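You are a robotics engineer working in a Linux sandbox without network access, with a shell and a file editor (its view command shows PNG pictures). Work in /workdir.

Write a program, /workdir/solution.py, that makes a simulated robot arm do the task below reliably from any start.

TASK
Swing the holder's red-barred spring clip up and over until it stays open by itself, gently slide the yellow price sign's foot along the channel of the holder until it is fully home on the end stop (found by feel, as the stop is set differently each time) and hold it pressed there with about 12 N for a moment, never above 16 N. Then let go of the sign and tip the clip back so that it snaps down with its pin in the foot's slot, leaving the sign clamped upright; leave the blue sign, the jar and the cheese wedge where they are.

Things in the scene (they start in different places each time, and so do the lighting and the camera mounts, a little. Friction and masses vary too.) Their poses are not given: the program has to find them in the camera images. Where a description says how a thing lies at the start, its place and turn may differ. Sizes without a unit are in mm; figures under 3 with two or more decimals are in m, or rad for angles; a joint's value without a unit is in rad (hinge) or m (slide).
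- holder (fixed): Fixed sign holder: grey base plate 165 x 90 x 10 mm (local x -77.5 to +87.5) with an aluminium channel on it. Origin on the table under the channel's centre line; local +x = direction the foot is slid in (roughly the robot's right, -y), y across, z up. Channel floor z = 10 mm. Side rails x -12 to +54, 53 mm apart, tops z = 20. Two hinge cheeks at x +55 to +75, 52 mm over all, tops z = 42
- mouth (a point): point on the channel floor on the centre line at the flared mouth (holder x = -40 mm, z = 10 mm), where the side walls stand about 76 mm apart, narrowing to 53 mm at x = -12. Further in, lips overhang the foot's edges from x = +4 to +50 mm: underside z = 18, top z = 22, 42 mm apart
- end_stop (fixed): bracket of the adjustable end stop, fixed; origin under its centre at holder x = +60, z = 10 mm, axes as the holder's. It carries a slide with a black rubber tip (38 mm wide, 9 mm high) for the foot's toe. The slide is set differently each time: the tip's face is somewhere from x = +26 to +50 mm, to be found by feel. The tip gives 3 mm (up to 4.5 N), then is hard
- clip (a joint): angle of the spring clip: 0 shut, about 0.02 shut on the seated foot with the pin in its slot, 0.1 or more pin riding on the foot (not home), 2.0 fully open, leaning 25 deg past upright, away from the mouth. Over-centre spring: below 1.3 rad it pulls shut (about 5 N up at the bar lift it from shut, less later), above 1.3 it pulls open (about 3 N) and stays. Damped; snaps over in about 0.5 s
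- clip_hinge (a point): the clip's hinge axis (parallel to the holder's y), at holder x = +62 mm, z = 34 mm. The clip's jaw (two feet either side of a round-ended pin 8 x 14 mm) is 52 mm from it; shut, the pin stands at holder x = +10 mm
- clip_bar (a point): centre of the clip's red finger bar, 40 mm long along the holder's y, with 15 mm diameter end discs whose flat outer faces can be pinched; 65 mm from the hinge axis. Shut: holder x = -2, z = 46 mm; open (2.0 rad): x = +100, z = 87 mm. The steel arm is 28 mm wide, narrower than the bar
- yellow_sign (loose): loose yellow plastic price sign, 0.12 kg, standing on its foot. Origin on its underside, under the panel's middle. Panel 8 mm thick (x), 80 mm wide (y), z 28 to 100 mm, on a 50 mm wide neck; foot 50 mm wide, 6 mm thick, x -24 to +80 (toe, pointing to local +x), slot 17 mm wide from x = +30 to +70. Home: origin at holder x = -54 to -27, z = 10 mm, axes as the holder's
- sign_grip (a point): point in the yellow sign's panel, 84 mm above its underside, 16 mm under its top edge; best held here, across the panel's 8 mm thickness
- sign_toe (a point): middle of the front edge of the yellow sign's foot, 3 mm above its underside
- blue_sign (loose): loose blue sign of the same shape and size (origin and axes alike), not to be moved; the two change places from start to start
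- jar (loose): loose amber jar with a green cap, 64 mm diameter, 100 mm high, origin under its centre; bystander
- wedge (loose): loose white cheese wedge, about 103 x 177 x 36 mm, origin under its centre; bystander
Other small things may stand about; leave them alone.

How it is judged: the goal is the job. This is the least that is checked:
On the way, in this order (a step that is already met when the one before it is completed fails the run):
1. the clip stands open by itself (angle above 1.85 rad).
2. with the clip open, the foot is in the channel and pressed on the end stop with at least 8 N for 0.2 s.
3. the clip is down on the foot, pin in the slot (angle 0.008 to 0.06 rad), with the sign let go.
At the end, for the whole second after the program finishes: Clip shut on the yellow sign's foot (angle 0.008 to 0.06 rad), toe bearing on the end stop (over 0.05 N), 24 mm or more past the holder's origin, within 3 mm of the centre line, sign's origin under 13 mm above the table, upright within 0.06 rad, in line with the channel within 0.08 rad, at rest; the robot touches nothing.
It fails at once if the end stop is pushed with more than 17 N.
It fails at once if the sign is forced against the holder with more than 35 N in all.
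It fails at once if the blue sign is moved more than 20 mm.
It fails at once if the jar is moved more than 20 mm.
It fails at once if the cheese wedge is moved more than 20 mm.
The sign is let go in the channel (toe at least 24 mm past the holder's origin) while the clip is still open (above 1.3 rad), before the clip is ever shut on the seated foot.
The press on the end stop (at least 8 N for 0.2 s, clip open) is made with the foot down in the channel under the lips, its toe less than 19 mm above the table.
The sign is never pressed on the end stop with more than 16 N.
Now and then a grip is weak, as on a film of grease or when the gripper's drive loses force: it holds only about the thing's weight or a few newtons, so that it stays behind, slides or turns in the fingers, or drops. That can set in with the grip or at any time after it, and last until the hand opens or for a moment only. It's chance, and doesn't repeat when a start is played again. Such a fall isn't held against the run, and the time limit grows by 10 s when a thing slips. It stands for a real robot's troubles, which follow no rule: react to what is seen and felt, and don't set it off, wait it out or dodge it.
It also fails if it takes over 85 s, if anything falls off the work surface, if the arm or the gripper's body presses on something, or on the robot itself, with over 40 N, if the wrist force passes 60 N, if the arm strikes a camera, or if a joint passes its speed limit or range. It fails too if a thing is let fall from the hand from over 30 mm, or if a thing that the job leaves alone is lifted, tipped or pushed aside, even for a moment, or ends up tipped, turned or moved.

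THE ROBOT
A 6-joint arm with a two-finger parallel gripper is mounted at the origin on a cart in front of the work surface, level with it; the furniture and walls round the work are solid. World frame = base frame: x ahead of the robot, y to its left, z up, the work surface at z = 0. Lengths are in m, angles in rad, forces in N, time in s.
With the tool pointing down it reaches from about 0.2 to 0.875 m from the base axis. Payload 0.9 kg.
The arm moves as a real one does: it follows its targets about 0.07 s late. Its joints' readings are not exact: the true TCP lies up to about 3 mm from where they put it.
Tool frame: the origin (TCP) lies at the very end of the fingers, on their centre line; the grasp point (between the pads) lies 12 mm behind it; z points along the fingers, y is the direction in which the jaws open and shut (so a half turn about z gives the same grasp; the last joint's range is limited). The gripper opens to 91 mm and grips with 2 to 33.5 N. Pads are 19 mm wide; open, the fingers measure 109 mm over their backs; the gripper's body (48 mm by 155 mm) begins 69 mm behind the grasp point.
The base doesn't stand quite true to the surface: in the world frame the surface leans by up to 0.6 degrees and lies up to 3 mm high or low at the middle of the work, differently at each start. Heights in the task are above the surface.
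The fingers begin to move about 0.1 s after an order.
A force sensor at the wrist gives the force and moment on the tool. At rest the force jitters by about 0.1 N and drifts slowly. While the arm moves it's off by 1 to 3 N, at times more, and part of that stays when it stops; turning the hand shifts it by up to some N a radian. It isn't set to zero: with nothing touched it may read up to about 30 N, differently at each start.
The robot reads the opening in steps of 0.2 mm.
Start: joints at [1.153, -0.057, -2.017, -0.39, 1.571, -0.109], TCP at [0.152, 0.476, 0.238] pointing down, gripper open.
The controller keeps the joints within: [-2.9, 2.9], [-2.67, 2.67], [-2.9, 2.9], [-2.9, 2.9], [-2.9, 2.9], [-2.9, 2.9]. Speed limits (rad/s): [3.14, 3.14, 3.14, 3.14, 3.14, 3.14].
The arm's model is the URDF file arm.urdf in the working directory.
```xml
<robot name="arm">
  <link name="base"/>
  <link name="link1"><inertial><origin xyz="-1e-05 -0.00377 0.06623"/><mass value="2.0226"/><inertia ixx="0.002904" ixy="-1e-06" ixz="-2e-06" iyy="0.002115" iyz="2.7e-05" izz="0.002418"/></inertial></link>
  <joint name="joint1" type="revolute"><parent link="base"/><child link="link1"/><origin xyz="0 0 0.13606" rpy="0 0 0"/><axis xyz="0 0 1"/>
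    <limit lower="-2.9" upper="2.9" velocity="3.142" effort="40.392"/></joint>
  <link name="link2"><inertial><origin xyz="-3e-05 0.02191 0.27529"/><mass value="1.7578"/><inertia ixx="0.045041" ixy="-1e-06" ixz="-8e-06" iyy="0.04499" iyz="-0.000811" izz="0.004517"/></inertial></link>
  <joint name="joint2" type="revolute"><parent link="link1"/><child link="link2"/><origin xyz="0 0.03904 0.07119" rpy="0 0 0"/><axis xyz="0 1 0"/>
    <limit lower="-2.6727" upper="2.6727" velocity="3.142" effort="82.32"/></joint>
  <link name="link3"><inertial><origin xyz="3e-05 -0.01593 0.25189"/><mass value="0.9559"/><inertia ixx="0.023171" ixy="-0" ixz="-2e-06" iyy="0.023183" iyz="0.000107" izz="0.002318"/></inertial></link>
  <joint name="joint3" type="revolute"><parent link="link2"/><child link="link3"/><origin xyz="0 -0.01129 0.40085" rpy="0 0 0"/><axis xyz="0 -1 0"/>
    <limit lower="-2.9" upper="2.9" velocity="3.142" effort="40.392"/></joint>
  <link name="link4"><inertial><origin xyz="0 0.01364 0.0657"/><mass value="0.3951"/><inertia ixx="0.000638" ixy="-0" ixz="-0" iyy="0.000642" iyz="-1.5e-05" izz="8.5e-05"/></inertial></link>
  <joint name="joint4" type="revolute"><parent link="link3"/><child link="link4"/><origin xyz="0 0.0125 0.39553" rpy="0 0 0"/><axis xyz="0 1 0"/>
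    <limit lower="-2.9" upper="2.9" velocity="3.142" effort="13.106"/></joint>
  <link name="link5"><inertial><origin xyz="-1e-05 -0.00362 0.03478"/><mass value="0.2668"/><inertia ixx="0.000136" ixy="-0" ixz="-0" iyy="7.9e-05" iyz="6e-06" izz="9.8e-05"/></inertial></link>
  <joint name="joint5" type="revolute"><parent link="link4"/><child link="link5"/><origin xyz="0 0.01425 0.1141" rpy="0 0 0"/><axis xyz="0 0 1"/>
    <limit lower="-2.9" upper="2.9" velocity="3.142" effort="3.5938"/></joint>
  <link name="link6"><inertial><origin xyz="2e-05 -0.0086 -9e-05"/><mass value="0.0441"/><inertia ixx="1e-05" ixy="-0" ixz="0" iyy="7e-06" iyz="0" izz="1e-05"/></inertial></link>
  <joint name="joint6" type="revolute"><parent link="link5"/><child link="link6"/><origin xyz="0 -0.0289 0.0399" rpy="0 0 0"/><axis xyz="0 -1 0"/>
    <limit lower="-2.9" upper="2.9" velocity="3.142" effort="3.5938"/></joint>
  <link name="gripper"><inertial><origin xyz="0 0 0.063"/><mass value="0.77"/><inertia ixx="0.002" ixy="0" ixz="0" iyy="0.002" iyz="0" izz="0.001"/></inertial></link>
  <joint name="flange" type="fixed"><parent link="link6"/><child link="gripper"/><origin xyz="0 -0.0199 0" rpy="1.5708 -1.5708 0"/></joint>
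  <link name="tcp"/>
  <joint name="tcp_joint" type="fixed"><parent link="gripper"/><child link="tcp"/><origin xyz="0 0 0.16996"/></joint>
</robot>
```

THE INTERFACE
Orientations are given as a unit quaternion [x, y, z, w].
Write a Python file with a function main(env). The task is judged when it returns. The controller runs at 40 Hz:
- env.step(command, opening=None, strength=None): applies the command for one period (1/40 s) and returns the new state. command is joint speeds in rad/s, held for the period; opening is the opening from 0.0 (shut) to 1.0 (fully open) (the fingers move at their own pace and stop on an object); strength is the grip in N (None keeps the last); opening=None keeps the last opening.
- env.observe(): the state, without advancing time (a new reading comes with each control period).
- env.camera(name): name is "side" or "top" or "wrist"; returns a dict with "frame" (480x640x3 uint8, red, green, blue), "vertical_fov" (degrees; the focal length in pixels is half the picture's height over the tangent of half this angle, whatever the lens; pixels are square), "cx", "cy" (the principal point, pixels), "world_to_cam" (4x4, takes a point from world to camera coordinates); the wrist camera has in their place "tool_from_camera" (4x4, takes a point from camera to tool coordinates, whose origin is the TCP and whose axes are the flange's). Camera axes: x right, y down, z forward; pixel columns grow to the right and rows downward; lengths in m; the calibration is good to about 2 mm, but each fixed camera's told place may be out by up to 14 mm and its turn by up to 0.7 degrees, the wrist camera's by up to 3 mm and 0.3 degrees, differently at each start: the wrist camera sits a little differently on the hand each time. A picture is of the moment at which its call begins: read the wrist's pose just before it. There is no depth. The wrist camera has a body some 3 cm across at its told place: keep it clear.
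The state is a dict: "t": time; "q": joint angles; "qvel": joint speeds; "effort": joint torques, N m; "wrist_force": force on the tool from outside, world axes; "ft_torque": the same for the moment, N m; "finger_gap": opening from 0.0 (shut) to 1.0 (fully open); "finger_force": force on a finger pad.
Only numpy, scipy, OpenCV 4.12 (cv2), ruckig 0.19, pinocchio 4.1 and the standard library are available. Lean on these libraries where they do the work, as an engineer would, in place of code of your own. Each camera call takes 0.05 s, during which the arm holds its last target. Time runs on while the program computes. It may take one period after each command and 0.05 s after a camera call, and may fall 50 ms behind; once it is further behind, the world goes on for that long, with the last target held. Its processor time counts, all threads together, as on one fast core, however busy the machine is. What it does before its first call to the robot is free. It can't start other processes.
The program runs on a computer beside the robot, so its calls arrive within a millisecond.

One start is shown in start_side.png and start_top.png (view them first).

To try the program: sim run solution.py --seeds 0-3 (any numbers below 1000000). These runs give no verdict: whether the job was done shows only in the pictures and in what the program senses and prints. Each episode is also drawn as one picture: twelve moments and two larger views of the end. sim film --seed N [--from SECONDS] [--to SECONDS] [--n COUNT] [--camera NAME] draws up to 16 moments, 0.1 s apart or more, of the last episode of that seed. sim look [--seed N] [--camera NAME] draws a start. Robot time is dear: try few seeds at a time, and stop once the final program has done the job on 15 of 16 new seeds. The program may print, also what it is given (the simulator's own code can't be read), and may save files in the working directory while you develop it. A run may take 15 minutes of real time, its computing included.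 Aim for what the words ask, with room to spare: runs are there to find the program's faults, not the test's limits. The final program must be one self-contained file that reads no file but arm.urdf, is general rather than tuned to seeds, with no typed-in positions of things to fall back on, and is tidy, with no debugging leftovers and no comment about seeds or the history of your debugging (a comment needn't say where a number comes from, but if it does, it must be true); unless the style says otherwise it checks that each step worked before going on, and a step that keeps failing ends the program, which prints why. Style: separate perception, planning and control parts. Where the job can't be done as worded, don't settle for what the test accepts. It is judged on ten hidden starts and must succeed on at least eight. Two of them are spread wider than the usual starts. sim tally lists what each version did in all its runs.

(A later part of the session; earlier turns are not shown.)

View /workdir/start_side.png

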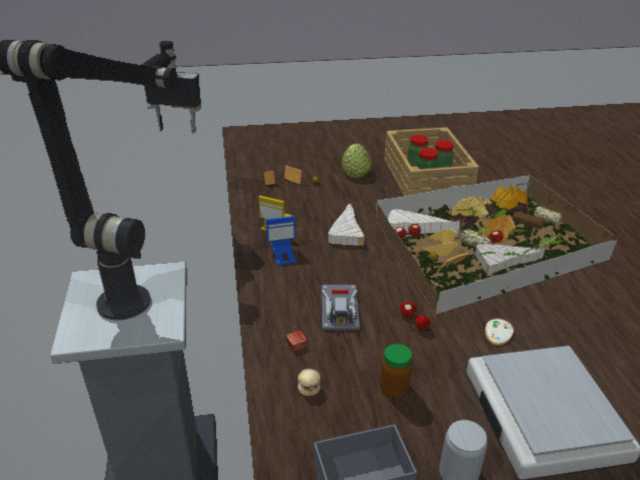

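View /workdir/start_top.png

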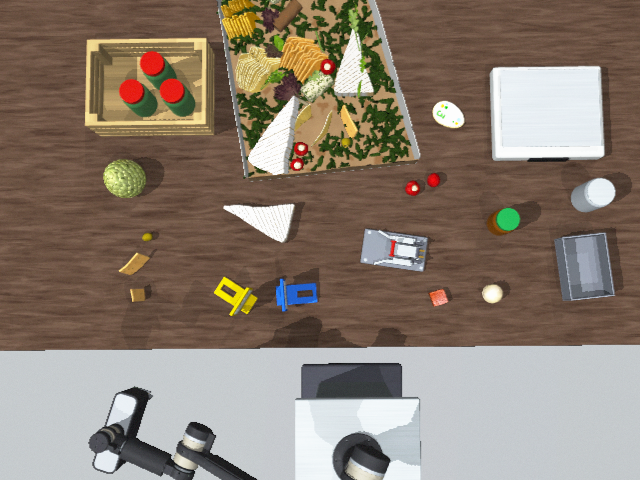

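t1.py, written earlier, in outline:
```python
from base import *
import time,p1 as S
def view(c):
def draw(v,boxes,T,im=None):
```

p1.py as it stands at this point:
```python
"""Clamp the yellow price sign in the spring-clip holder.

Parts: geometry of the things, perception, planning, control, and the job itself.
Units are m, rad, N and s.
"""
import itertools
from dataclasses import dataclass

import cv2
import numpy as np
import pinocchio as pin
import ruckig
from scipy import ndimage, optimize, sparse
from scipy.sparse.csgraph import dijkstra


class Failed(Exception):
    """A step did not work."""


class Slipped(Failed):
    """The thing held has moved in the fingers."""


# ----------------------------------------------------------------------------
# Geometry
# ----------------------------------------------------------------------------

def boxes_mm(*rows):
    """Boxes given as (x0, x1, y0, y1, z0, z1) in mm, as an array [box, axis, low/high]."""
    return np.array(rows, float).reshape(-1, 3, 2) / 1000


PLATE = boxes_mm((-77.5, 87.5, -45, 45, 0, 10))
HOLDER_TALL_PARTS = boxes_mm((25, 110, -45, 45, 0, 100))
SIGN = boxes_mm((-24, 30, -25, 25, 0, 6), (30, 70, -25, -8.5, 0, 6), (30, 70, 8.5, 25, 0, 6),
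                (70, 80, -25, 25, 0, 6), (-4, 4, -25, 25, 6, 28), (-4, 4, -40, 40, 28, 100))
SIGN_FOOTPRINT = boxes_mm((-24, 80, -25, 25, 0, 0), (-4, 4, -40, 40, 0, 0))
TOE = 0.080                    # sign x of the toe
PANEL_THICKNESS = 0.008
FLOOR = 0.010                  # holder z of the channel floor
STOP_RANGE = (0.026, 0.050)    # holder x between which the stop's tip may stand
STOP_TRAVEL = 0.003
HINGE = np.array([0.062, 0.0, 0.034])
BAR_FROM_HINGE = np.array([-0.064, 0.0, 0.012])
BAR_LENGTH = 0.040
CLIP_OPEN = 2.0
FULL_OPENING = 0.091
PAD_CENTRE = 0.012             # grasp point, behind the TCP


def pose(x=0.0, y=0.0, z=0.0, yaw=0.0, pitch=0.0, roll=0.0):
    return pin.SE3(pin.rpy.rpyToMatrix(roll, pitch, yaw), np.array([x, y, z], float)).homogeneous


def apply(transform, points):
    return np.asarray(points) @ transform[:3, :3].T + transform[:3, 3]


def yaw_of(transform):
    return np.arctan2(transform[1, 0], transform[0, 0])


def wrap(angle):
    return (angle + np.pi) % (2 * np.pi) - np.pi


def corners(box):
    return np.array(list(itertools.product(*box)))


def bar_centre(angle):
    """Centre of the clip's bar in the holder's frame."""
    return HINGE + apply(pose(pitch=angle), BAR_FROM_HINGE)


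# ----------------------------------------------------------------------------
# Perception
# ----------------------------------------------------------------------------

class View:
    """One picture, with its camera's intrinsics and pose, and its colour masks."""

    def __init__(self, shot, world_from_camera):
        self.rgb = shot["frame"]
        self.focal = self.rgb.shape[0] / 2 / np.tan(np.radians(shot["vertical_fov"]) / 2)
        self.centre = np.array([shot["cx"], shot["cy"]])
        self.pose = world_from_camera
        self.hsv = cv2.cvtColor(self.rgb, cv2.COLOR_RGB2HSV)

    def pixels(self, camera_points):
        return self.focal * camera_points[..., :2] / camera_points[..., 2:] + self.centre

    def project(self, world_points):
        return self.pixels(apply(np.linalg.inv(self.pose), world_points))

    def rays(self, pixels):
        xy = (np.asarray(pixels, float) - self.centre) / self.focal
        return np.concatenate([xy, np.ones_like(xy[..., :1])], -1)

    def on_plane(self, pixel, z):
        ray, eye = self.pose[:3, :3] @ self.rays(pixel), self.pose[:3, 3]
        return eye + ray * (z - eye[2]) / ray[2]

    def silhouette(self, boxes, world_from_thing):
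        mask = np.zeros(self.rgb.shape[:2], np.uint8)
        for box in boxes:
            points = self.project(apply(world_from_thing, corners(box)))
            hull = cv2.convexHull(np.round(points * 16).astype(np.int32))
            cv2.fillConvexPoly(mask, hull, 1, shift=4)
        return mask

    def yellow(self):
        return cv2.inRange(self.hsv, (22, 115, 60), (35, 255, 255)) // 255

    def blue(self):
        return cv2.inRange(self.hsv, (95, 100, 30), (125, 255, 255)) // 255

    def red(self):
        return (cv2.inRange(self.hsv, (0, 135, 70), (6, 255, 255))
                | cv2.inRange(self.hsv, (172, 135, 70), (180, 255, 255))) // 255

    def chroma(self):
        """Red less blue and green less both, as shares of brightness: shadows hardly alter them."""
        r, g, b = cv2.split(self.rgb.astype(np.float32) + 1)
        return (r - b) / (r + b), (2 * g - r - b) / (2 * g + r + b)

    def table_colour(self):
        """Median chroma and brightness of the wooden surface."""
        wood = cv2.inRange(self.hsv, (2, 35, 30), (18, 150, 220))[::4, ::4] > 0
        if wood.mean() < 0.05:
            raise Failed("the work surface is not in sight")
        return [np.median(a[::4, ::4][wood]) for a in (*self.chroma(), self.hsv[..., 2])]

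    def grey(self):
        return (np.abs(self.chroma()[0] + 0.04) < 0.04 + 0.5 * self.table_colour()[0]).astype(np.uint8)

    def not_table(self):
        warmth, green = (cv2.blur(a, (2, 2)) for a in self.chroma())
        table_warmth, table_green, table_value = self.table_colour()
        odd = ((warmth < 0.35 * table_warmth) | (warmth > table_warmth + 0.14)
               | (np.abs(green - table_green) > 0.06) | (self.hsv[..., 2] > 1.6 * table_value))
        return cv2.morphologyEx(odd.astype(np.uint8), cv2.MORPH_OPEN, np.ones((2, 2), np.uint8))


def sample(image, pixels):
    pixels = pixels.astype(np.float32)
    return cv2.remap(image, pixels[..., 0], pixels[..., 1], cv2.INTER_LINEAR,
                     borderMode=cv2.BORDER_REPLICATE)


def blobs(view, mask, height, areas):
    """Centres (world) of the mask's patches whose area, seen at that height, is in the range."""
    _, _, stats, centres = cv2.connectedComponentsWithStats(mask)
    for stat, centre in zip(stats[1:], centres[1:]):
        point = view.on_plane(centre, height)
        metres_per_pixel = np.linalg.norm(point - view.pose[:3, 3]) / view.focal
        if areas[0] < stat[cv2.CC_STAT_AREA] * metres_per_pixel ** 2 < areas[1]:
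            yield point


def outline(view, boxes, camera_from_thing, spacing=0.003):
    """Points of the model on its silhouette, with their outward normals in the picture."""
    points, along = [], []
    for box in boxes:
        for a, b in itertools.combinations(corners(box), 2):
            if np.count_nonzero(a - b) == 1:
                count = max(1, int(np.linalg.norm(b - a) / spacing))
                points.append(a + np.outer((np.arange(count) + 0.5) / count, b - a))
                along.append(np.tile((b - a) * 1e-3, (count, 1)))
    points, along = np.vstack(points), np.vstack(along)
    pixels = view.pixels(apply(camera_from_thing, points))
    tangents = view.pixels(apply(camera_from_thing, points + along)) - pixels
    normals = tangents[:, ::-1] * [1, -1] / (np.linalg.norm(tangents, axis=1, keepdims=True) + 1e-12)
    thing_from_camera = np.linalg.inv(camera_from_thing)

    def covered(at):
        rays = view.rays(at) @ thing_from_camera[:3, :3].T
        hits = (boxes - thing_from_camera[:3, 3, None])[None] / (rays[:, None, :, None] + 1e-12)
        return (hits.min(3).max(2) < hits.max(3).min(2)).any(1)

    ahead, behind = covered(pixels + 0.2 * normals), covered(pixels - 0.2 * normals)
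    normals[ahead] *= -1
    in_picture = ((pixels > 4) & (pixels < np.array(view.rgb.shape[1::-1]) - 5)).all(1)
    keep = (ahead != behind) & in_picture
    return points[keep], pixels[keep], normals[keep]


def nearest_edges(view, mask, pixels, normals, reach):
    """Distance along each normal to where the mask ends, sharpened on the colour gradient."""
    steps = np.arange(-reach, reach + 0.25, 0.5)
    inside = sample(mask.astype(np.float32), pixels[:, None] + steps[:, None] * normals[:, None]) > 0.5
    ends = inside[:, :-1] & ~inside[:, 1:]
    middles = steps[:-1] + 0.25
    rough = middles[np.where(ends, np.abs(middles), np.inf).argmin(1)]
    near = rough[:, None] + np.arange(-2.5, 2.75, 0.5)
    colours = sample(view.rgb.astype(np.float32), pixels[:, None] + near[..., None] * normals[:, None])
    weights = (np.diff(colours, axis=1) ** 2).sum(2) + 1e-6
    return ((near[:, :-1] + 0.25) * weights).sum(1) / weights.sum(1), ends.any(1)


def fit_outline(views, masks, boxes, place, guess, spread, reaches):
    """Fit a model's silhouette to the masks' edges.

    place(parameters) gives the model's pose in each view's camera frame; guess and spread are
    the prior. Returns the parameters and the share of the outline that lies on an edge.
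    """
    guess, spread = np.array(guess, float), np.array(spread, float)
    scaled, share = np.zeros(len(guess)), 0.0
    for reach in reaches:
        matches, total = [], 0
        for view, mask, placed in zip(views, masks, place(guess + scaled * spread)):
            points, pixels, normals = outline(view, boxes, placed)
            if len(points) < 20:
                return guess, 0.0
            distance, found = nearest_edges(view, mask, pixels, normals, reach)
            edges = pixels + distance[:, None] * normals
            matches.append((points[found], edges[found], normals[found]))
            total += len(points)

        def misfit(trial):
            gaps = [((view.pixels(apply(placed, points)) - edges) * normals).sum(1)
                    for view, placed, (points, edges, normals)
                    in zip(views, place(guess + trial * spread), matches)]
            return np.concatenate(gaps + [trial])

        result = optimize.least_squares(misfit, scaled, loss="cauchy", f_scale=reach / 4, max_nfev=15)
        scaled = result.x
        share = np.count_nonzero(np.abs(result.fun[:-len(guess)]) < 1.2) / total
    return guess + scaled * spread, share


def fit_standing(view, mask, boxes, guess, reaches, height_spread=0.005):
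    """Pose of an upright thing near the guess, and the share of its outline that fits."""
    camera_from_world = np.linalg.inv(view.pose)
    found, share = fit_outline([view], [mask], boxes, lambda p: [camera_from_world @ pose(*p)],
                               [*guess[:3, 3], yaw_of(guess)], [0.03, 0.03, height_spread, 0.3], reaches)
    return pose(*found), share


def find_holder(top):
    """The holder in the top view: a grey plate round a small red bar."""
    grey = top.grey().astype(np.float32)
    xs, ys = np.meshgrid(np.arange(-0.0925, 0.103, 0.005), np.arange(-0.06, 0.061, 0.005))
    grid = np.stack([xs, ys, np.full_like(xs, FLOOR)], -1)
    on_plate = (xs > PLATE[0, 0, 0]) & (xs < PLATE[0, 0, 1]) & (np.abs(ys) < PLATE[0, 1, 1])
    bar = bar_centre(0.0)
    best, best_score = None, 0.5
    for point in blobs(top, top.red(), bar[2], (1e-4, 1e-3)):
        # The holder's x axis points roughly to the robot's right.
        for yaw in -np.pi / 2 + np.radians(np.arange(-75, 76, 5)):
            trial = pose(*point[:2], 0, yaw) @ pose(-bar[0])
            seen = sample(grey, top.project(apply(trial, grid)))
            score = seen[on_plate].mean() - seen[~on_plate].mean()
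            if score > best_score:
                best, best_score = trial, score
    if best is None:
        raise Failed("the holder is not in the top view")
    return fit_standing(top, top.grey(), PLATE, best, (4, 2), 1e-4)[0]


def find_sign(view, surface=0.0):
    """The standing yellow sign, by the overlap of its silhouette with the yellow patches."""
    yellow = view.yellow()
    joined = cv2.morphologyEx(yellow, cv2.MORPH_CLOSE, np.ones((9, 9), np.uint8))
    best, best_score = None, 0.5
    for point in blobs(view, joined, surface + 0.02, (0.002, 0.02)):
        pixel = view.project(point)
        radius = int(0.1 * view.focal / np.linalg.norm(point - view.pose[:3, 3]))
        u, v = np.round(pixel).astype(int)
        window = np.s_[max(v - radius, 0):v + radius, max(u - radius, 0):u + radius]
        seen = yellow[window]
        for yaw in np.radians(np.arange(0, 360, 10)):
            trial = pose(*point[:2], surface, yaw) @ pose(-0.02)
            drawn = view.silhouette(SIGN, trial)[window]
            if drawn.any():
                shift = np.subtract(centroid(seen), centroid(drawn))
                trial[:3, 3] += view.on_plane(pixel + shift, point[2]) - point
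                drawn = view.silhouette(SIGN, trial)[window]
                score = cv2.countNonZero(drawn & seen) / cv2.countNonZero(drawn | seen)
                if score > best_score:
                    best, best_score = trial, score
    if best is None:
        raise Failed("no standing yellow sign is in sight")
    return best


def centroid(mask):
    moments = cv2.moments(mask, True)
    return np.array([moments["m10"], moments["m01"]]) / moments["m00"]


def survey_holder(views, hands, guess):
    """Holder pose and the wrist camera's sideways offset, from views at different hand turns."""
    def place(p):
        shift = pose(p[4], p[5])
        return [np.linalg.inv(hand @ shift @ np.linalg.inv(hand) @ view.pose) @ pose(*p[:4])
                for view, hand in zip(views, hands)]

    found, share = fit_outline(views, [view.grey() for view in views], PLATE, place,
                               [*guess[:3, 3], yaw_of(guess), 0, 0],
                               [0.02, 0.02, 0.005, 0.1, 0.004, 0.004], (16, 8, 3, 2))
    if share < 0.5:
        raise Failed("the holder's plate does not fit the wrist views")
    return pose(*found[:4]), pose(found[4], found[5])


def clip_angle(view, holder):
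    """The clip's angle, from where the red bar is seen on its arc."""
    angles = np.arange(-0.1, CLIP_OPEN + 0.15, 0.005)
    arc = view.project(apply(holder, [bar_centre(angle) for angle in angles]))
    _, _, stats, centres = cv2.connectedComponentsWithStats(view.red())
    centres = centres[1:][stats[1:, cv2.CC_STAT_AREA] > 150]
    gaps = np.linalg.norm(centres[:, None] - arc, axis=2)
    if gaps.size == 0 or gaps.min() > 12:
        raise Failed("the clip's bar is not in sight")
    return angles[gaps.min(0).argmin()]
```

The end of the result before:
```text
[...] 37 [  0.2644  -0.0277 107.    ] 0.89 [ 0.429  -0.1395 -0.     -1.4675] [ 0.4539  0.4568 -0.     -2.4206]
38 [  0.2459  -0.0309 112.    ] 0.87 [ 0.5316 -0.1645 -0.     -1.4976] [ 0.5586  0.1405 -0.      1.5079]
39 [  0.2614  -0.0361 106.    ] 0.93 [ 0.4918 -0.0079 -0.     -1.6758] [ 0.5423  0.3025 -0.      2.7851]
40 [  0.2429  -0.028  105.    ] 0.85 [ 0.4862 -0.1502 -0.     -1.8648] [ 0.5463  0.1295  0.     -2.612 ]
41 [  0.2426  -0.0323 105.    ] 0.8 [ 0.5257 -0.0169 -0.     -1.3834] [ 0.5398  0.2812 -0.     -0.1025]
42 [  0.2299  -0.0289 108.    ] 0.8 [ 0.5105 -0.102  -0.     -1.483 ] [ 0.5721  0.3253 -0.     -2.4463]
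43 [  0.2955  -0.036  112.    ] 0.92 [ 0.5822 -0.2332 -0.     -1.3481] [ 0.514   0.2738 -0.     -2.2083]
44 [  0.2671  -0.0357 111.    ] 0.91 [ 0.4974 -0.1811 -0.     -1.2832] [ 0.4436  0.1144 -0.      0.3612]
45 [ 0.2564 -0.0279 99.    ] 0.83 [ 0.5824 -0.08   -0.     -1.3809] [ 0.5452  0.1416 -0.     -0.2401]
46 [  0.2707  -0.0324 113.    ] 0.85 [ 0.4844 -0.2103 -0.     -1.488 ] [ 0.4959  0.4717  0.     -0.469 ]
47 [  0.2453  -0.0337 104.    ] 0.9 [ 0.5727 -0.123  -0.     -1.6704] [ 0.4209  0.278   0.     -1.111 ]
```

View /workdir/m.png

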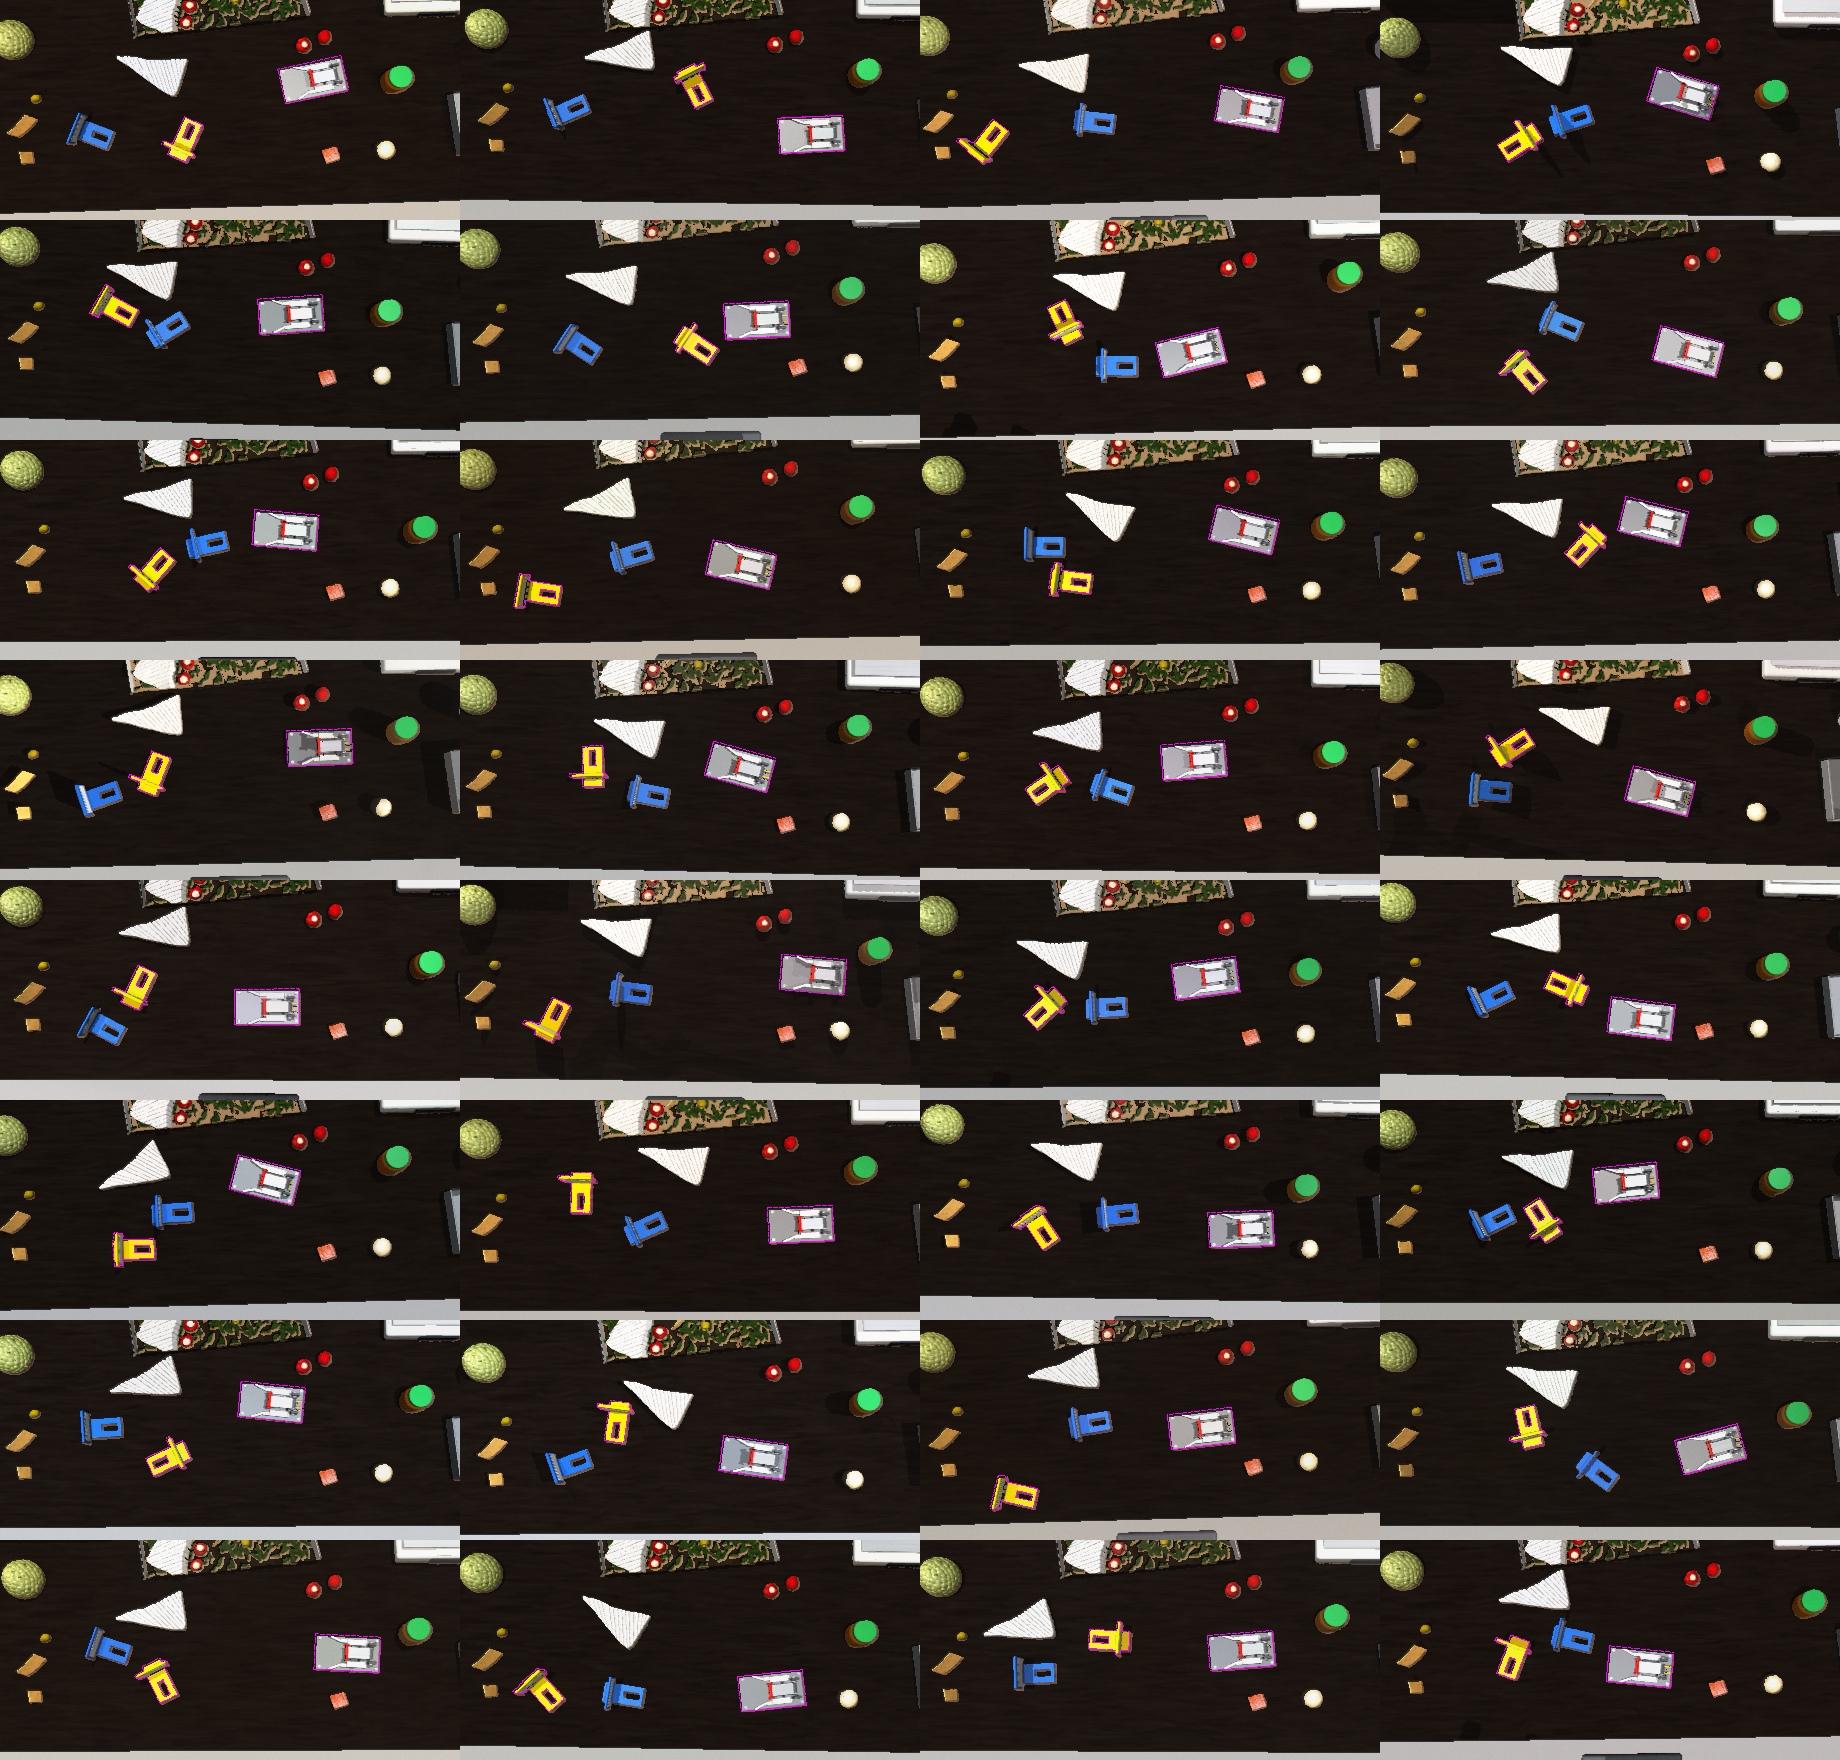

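```bash
cd /workdir; cat > t2.py <<'E'
from t1 import *
def zoom(v,mask,boxes,T,k=5,r=95):
    pts,px,n=S.outline(v,boxes,np.linalg.inv(v.pose)@T,0.002)
    d,f=S.nearest_edges(v,mask,px,n,4)
    c=((px.max(0)+px.min(0))/2).astype(int)-r
    im=cv2.warpAffine(v.rgb[...,::-1].copy(),np.array([[k,0,-c[0]*k],[0,k,-c[1]*k]],float),(2*r*k,2*r*k),flags=cv2.INTER_CUBIC)
    for p,nn,dd,ff in zip(px,n,d,f):
        cv2.circle(im,tuple(np.round((p-c)*k).astype(int)),1,(255,0,255),-1)
        if ff: cv2.circle(im,tuple(np.round((p+nn*dd-c)*k).astype(int)),1,(0,160,0),-1)
    print('mean resid',np.median(d[f]),np.std(d[f]))
    return im
if __name__=='__main__':
  V=[view(c) for c in shots];o=[]
  for i in (2,3):
    Y=S.find_sign(V[i]);Y2,sh=S.fit_standing(V[i],V[i].yellow(),S.SIGN,Y,(12,5,2),1e-5);print(pp(Y2),sh)
    o.append(zoom(V[i],V[i].yellow(),S.SIGN,Y2))
  cv2.imwrite('m.png',np.hstack(o))
  print(V[3].rgb[150,355:368],V[3].rgb[114:126,340])
E
python3 t2.py
```

View /workdir/m.png

```text
[0.5181 0.3091 0.     2.6223] 0.6367713004484304
mean resid 0.253831010827378 1.226688853916201
[0.522  0.3117 0.     2.6226] 0.7017543859649122
mean resid 0.20188334827926735 0.9243984800611238
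[[150 133  38]
 [149 132  37]
 [150 133  41]
 [147 130  37]
 [138 123  36]
 [119 105  44]
 [ 86  75  42]
 [ 65  56  44]
 [ 63  50  45]
 [ 59  50  44]
 [ 60  49  41]
 [ 57  47  42]
 [ 53  43  40]] [[104  83  70]
 [106  84  71]
 [104  84  71]
 [113  93  67]
 [160 140  63]
 [221 201  64]
 [240 227  67]
 [243 234  72]
 [244 235  72]
 [244 234  70]
 [244 234  70]
 [244 234  69]]
```

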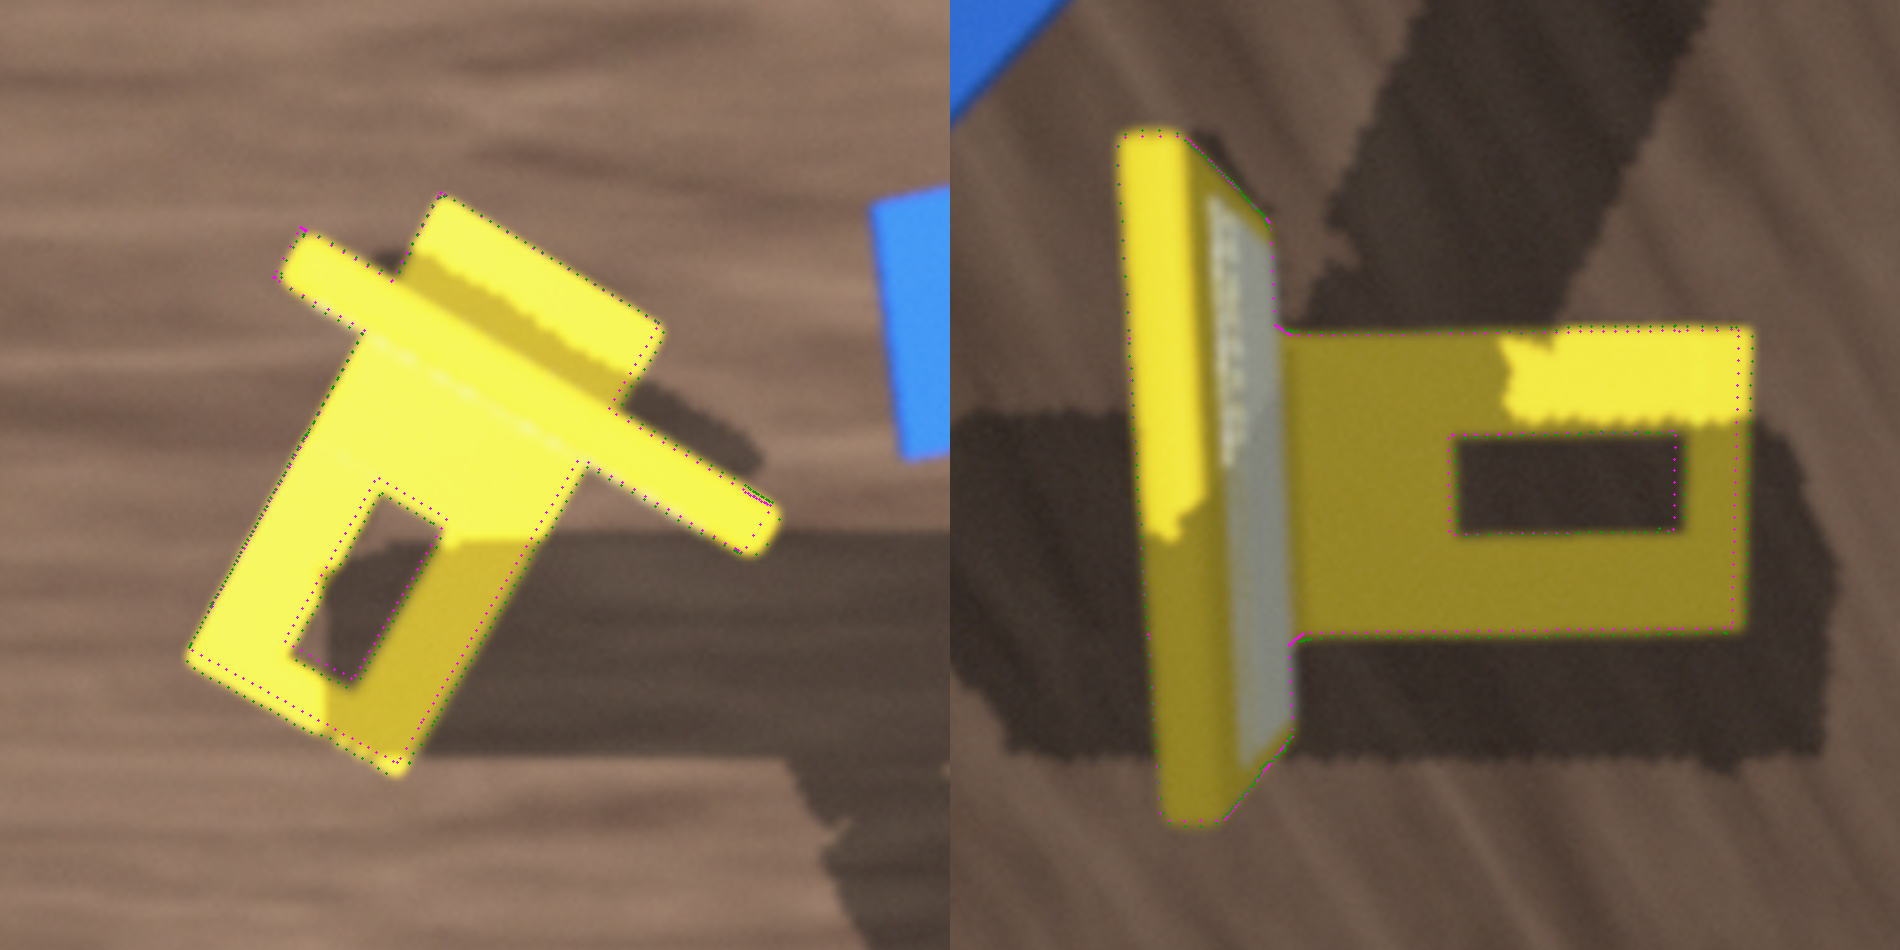

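```bash
cd /workdir; cat > t3.py <<'E'
from t2 import *
from scipy import optimize
V=[view(c) for c in shots];o=[]
T0={}
for i in (2,3):
    Y=S.find_sign(V[i]); W=np.linalg.inv(V[i].pose)
    p,sh=S.fit_outline([V[i]],[V[i].yellow()],S.SIGN,lambda p:[W@S.pose(*p)],[*pp(Y),0,0],[.03,.03,.01,.3,.03,.03],(12,5,2,2)); print(p,sh)
    o.append(zoom(V[i],V[i].yellow(),S.SIGN,S.pose(*p))); T0[i]=(p,S.SIGN,V[i].yellow())
H=S.find_holder(V[0])
for i in (4,5,6,7):
    W=np.linalg.inv(V[i].pose)
    p,sh=S.fit_outline([V[i]],[V[i].grey()],S.PLATE,lambda p:[W@S.pose(*p)],[*pp(H),0,0],[.03,.03,.01,.3,.03,.03],(40,12,5,2,2)); print(p,sh); T0[i]=(p,S.PLATE,V[i].grey())
cv2.imwrite('m.png',np.hstack(o))
# joint fit with distortion
M={}
for i,(p,b,mk) in T0.items():
    pts,px,n=S.outline(V[i],b,np.linalg.inv(V[i].pose)@S.pose(*p),0.002); d,f=S.nearest_edges(V[i],mk,px,n,3); M[i]=(pts[f],(px+d[:,None]*n)[f],n[f])
ids=list(M)
for usek in (0,1):
  def res(x):
    r=[]
    for k,i in enumerate(ids):
        pts,e,n=M[i]; c=S.apply(np.linalg.inv(V[i].pose)@S.pose(*x[2+6*k:8+6*k]),pts); xy=c[:,:2]/c[:,2:]; xy=xy*(1+usek*x[0]*(xy**2).sum(1,keepdims=True))
        r.append(((xy*V[i].focal+V[i].centre-e)*n).sum(1)+x[1])
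    return np.concatenate(r)
  R=optimize.least_squares(res,np.r_[0,0,np.concatenate([T0[i][0] for i in ids])],loss='cauchy',f_scale=.3,x_scale='jac'); print(R.x[:2],R.cost,np.median(np.abs(R.fun)));print(R.x[2:].reshape(-1,6))
# straightness of table edge
im=cv2.imread('pics/look_7.png').astype(float); w=(im[...,2]-im[...,0])/(im[...,2]+im[...,0]+1); g=im.sum(2)
rows=np.arange(2,290,4);e=[]
for r in rows:
    d=-np.diff(g[r,370:470]);k=d.argmax();ww=np.maximum(d[k-2:k+3],0);e.append(370+(ww*np.arange(k-2,k+3)).sum()/ww.sum())
print(np.polyfit(rows,e,2))
for r0,im in ((393,shots[2]['frame']),):
  g=im.astype(float).sum(2)
  for c in range(60,640,40):
    d=-np.diff(g[385:402,c]);k=d.argmax();ww=np.maximum(d[k-2:k+3],0);print(c,round(385+(ww*np.arange(k-2,k+3)).sum()/ww.sum(),2),end='; ')
E
python3 t3.py
```

```text
[ 0.5176  0.3093  0.0113  2.6224 -0.0062  0.0064] 0.8703703703703703
mean resid 0.15781129079614897 0.6277837507897636
[ 0.5209  0.3129  0.0028  2.629  -0.0125 -0.0037] 0.8609865470852018
mean resid 0.10761968205797169 0.670614260658658
[ 0.5846 -0.1271 -0.0011 -1.8598 -0.0102 -0.0067] 0.9647058823529412
[ 0.5841 -0.1274 -0.0015 -1.8571 -0.0078 -0.0007] 0.9134615384615384
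[ 0.5882 -0.1296 -0.0005 -1.8589 -0.0141 -0.008 ] 0.9285714285714286
[ 0.5877 -0.1238 -0.0006 -1.8599  0.0142 -0.0004] 0.9761904761904762
[-9.7643e+12  2.1041e-01] 55.13882373906414 0.1900185136038933
[[ 0.5174  0.3093  0.0097  2.6232 -0.0077  0.0053]
 [ 0.521   0.3126  0.006   2.6251 -0.0006  0.0148]
 [ 0.5845 -0.1271 -0.002  -1.8605 -0.0086  0.0024]
 [ 0.5839 -0.1275 -0.0022 -1.8575 -0.004   0.0126]
 [ 0.5882 -0.1296 -0.0011 -1.8587 -0.0164 -0.0031]
 [ 0.5877 -0.1239 -0.001  -1.8602  0.0203 -0.0004]]
[0.0099 0.2164] 55.02553737644821 0.18993745359644967
[[ 0.5173  0.3093  0.0094  2.6231 -0.008   0.0052]
 [ 0.521   0.3127  0.0054  2.6255 -0.0017  0.0144]
 [ 0.5844 -0.1271 -0.0024 -1.8604 -0.0093  0.0006]
 [ 0.5837 -0.1275 -0.0029 -1.858  -0.0068 -0.0068]
 [ 0.5881 -0.1298 -0.0015 -1.8588 -0.0179 -0.0054]
 [ 0.5877 -0.1237 -0.0017 -1.8599  0.0205  0.0003]]
[  0.       0.2202 389.9314]
60 392.68; 100 392.6; 140 392.49; 180 392.51; 220 391.97; 260 391.98; 300 391.99; 340 391.97; 380 391.97; 420 391.41; 460 391.02; 500 390.89; 540 390.85; 580 390.64; 620 390.41;
```

View /workdir/m.png

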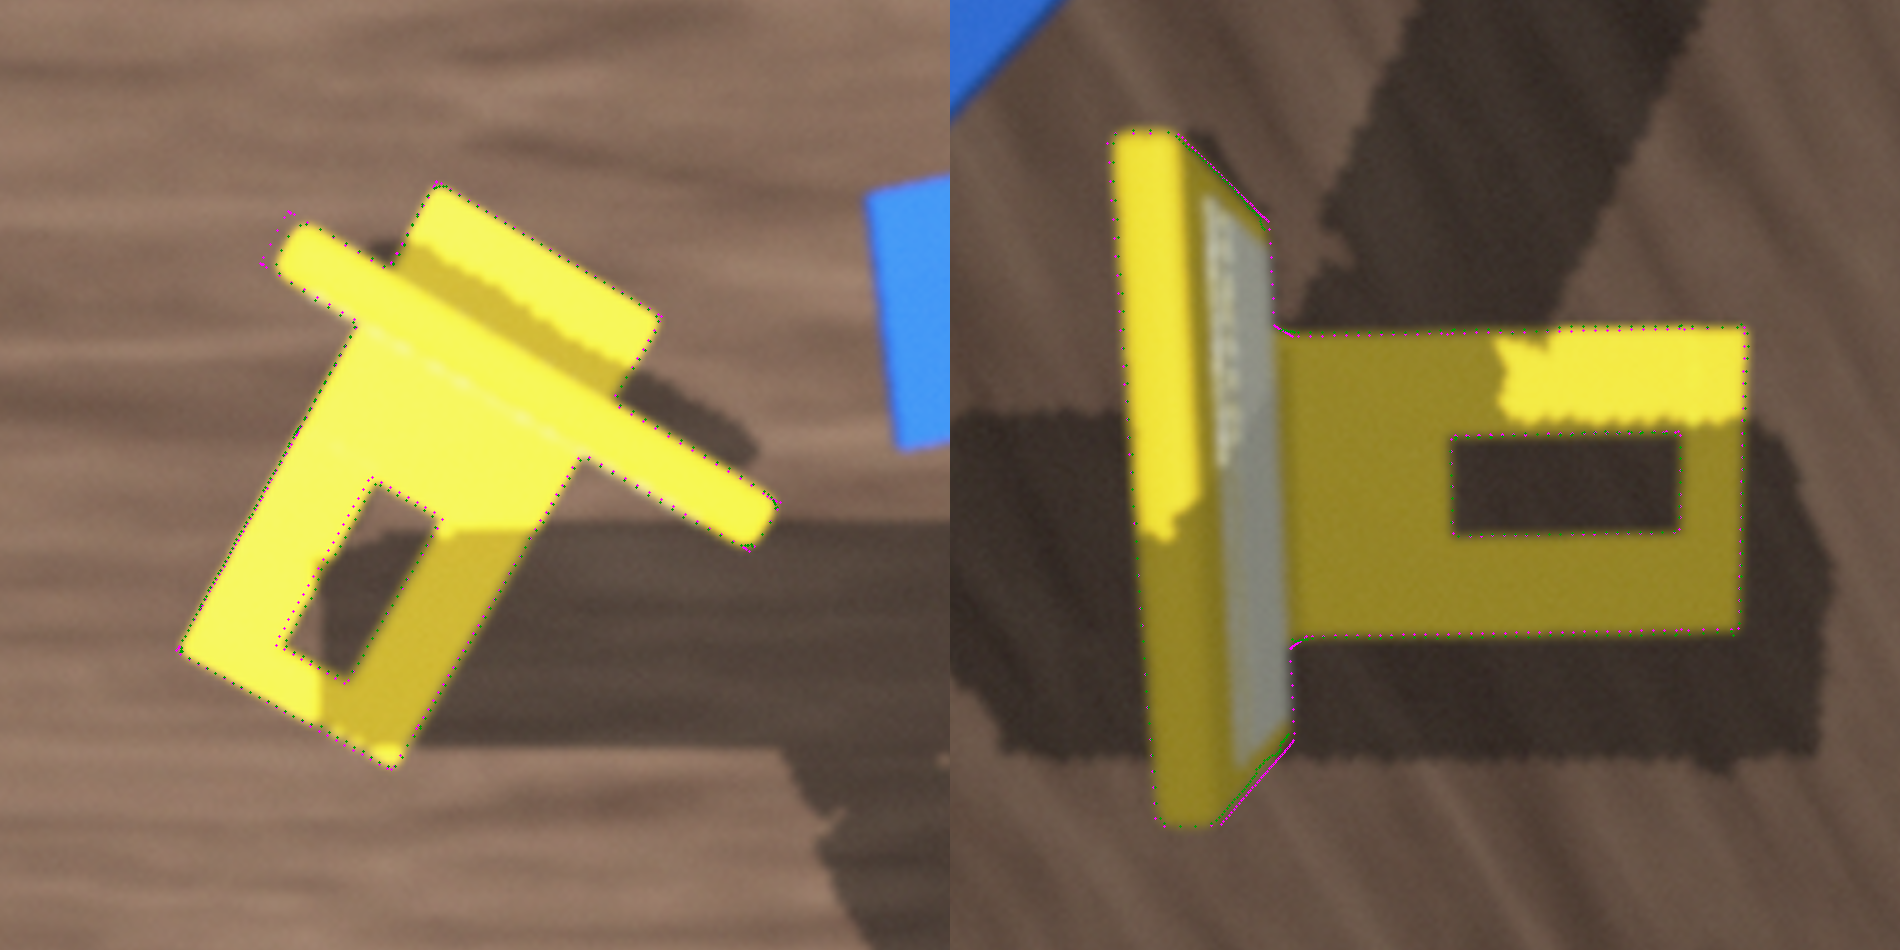

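```bash
cd /workdir; python3 - <<'E'
s=open('p1.py').read()
s=s.replace('''def outline(view, boxes, camera_from_thing, spacing=0.003):''','''def outline(view, boxes, camera_from_thing, spacing=3.0):''')
s=s.replace('''                count = max(1, int(np.linalg.norm(b - a) / spacing))
''','''                ends = view.pixels(apply(camera_from_thing, [a, b]))
                count = int(np.clip(np.linalg.norm(ends[1] - ends[0]) / spacing, 1, 100))
''')
s=s.replace('''    the prior. Returns the parameters and the share of the outline that lies on an edge.
''','''    the prior. One more unknown takes up the blooming of bright edges, in pixels.
    Returns the parameters and the share of the outline that lies on an edge.
''')
s=s.replace("np.zeros(len(guess)), 0.0\n","np.zeros(len(guess) + 1), 0.0\n")
s=s.replace("place(guess + scaled * spread)","place(guess + scaled[:-1] * spread)")
s=s.replace("* normals).sum(1)\n                    for","* normals).sum(1) + trial[-1]\n                    for")
s=s.replace("place(guess + trial * spread)","place(guess + trial[:-1] * spread)")
s=s.replace("result.fun[:-len(guess)]","result.fun[:-len(scaled)]")
s=s.replace("return guess + scaled * spread, share","return guess + scaled[:-1] * spread, share")
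open('p1.py','w').write(s)
E
cat > t3.py <<'E'
from t1 import *
V=[view(c) for c in shots]
for i in (2,3):
    Y=S.find_sign(V[i]); W=np.linalg.inv(V[i].pose)
    for sp in (1e-5,.01):
      p,sh=S.fit_outline([V[i]],[V[i].yellow()],S.SIGN,lambda p:[W@S.pose(*p)],[*pp(Y),0,0],[.03,.03,.005,.3,sp,sp],(12,5,2)); print(p,sh)
H=S.find_holder(V[0])
for i in (4,5,6,7):
    T,sh=S.fit_standing(V[i],V[i].grey(),S.PLATE,H,(40,16,6,2)); print(i,pp(T),sh,S.clip_angle(V[i],T))
E
python3 t3.py
```

```text
[ 0.5179  0.309   0.0106  2.6238 -0.     -0.    ] 0.9116279069767442
[ 0.517   0.3091  0.0062  2.6235 -0.0101 -0.0002] 0.9530516431924883
[ 0.521   0.3127  0.0056  2.6255 -0.      0.    ] 0.8584474885844748
[ 0.521   0.3126  0.0055  2.625  -0.0014  0.002 ] 0.8761467889908257
4 [ 0.5846 -0.1272  0.0001 -1.8608] 0.96875 0.03000000000000011
5 [ 0.5849 -0.1269  0.0013 -1.8582] 0.9115384615384615 0.025000000000000105
6 [ 0.5883 -0.1297  0.0016 -1.8599] 0.9307359307359307 0.015000000000000097
7 [ 0.5878 -0.1236 -0.     -1.8604] 0.9703389830508474 0.04500000000000012
```

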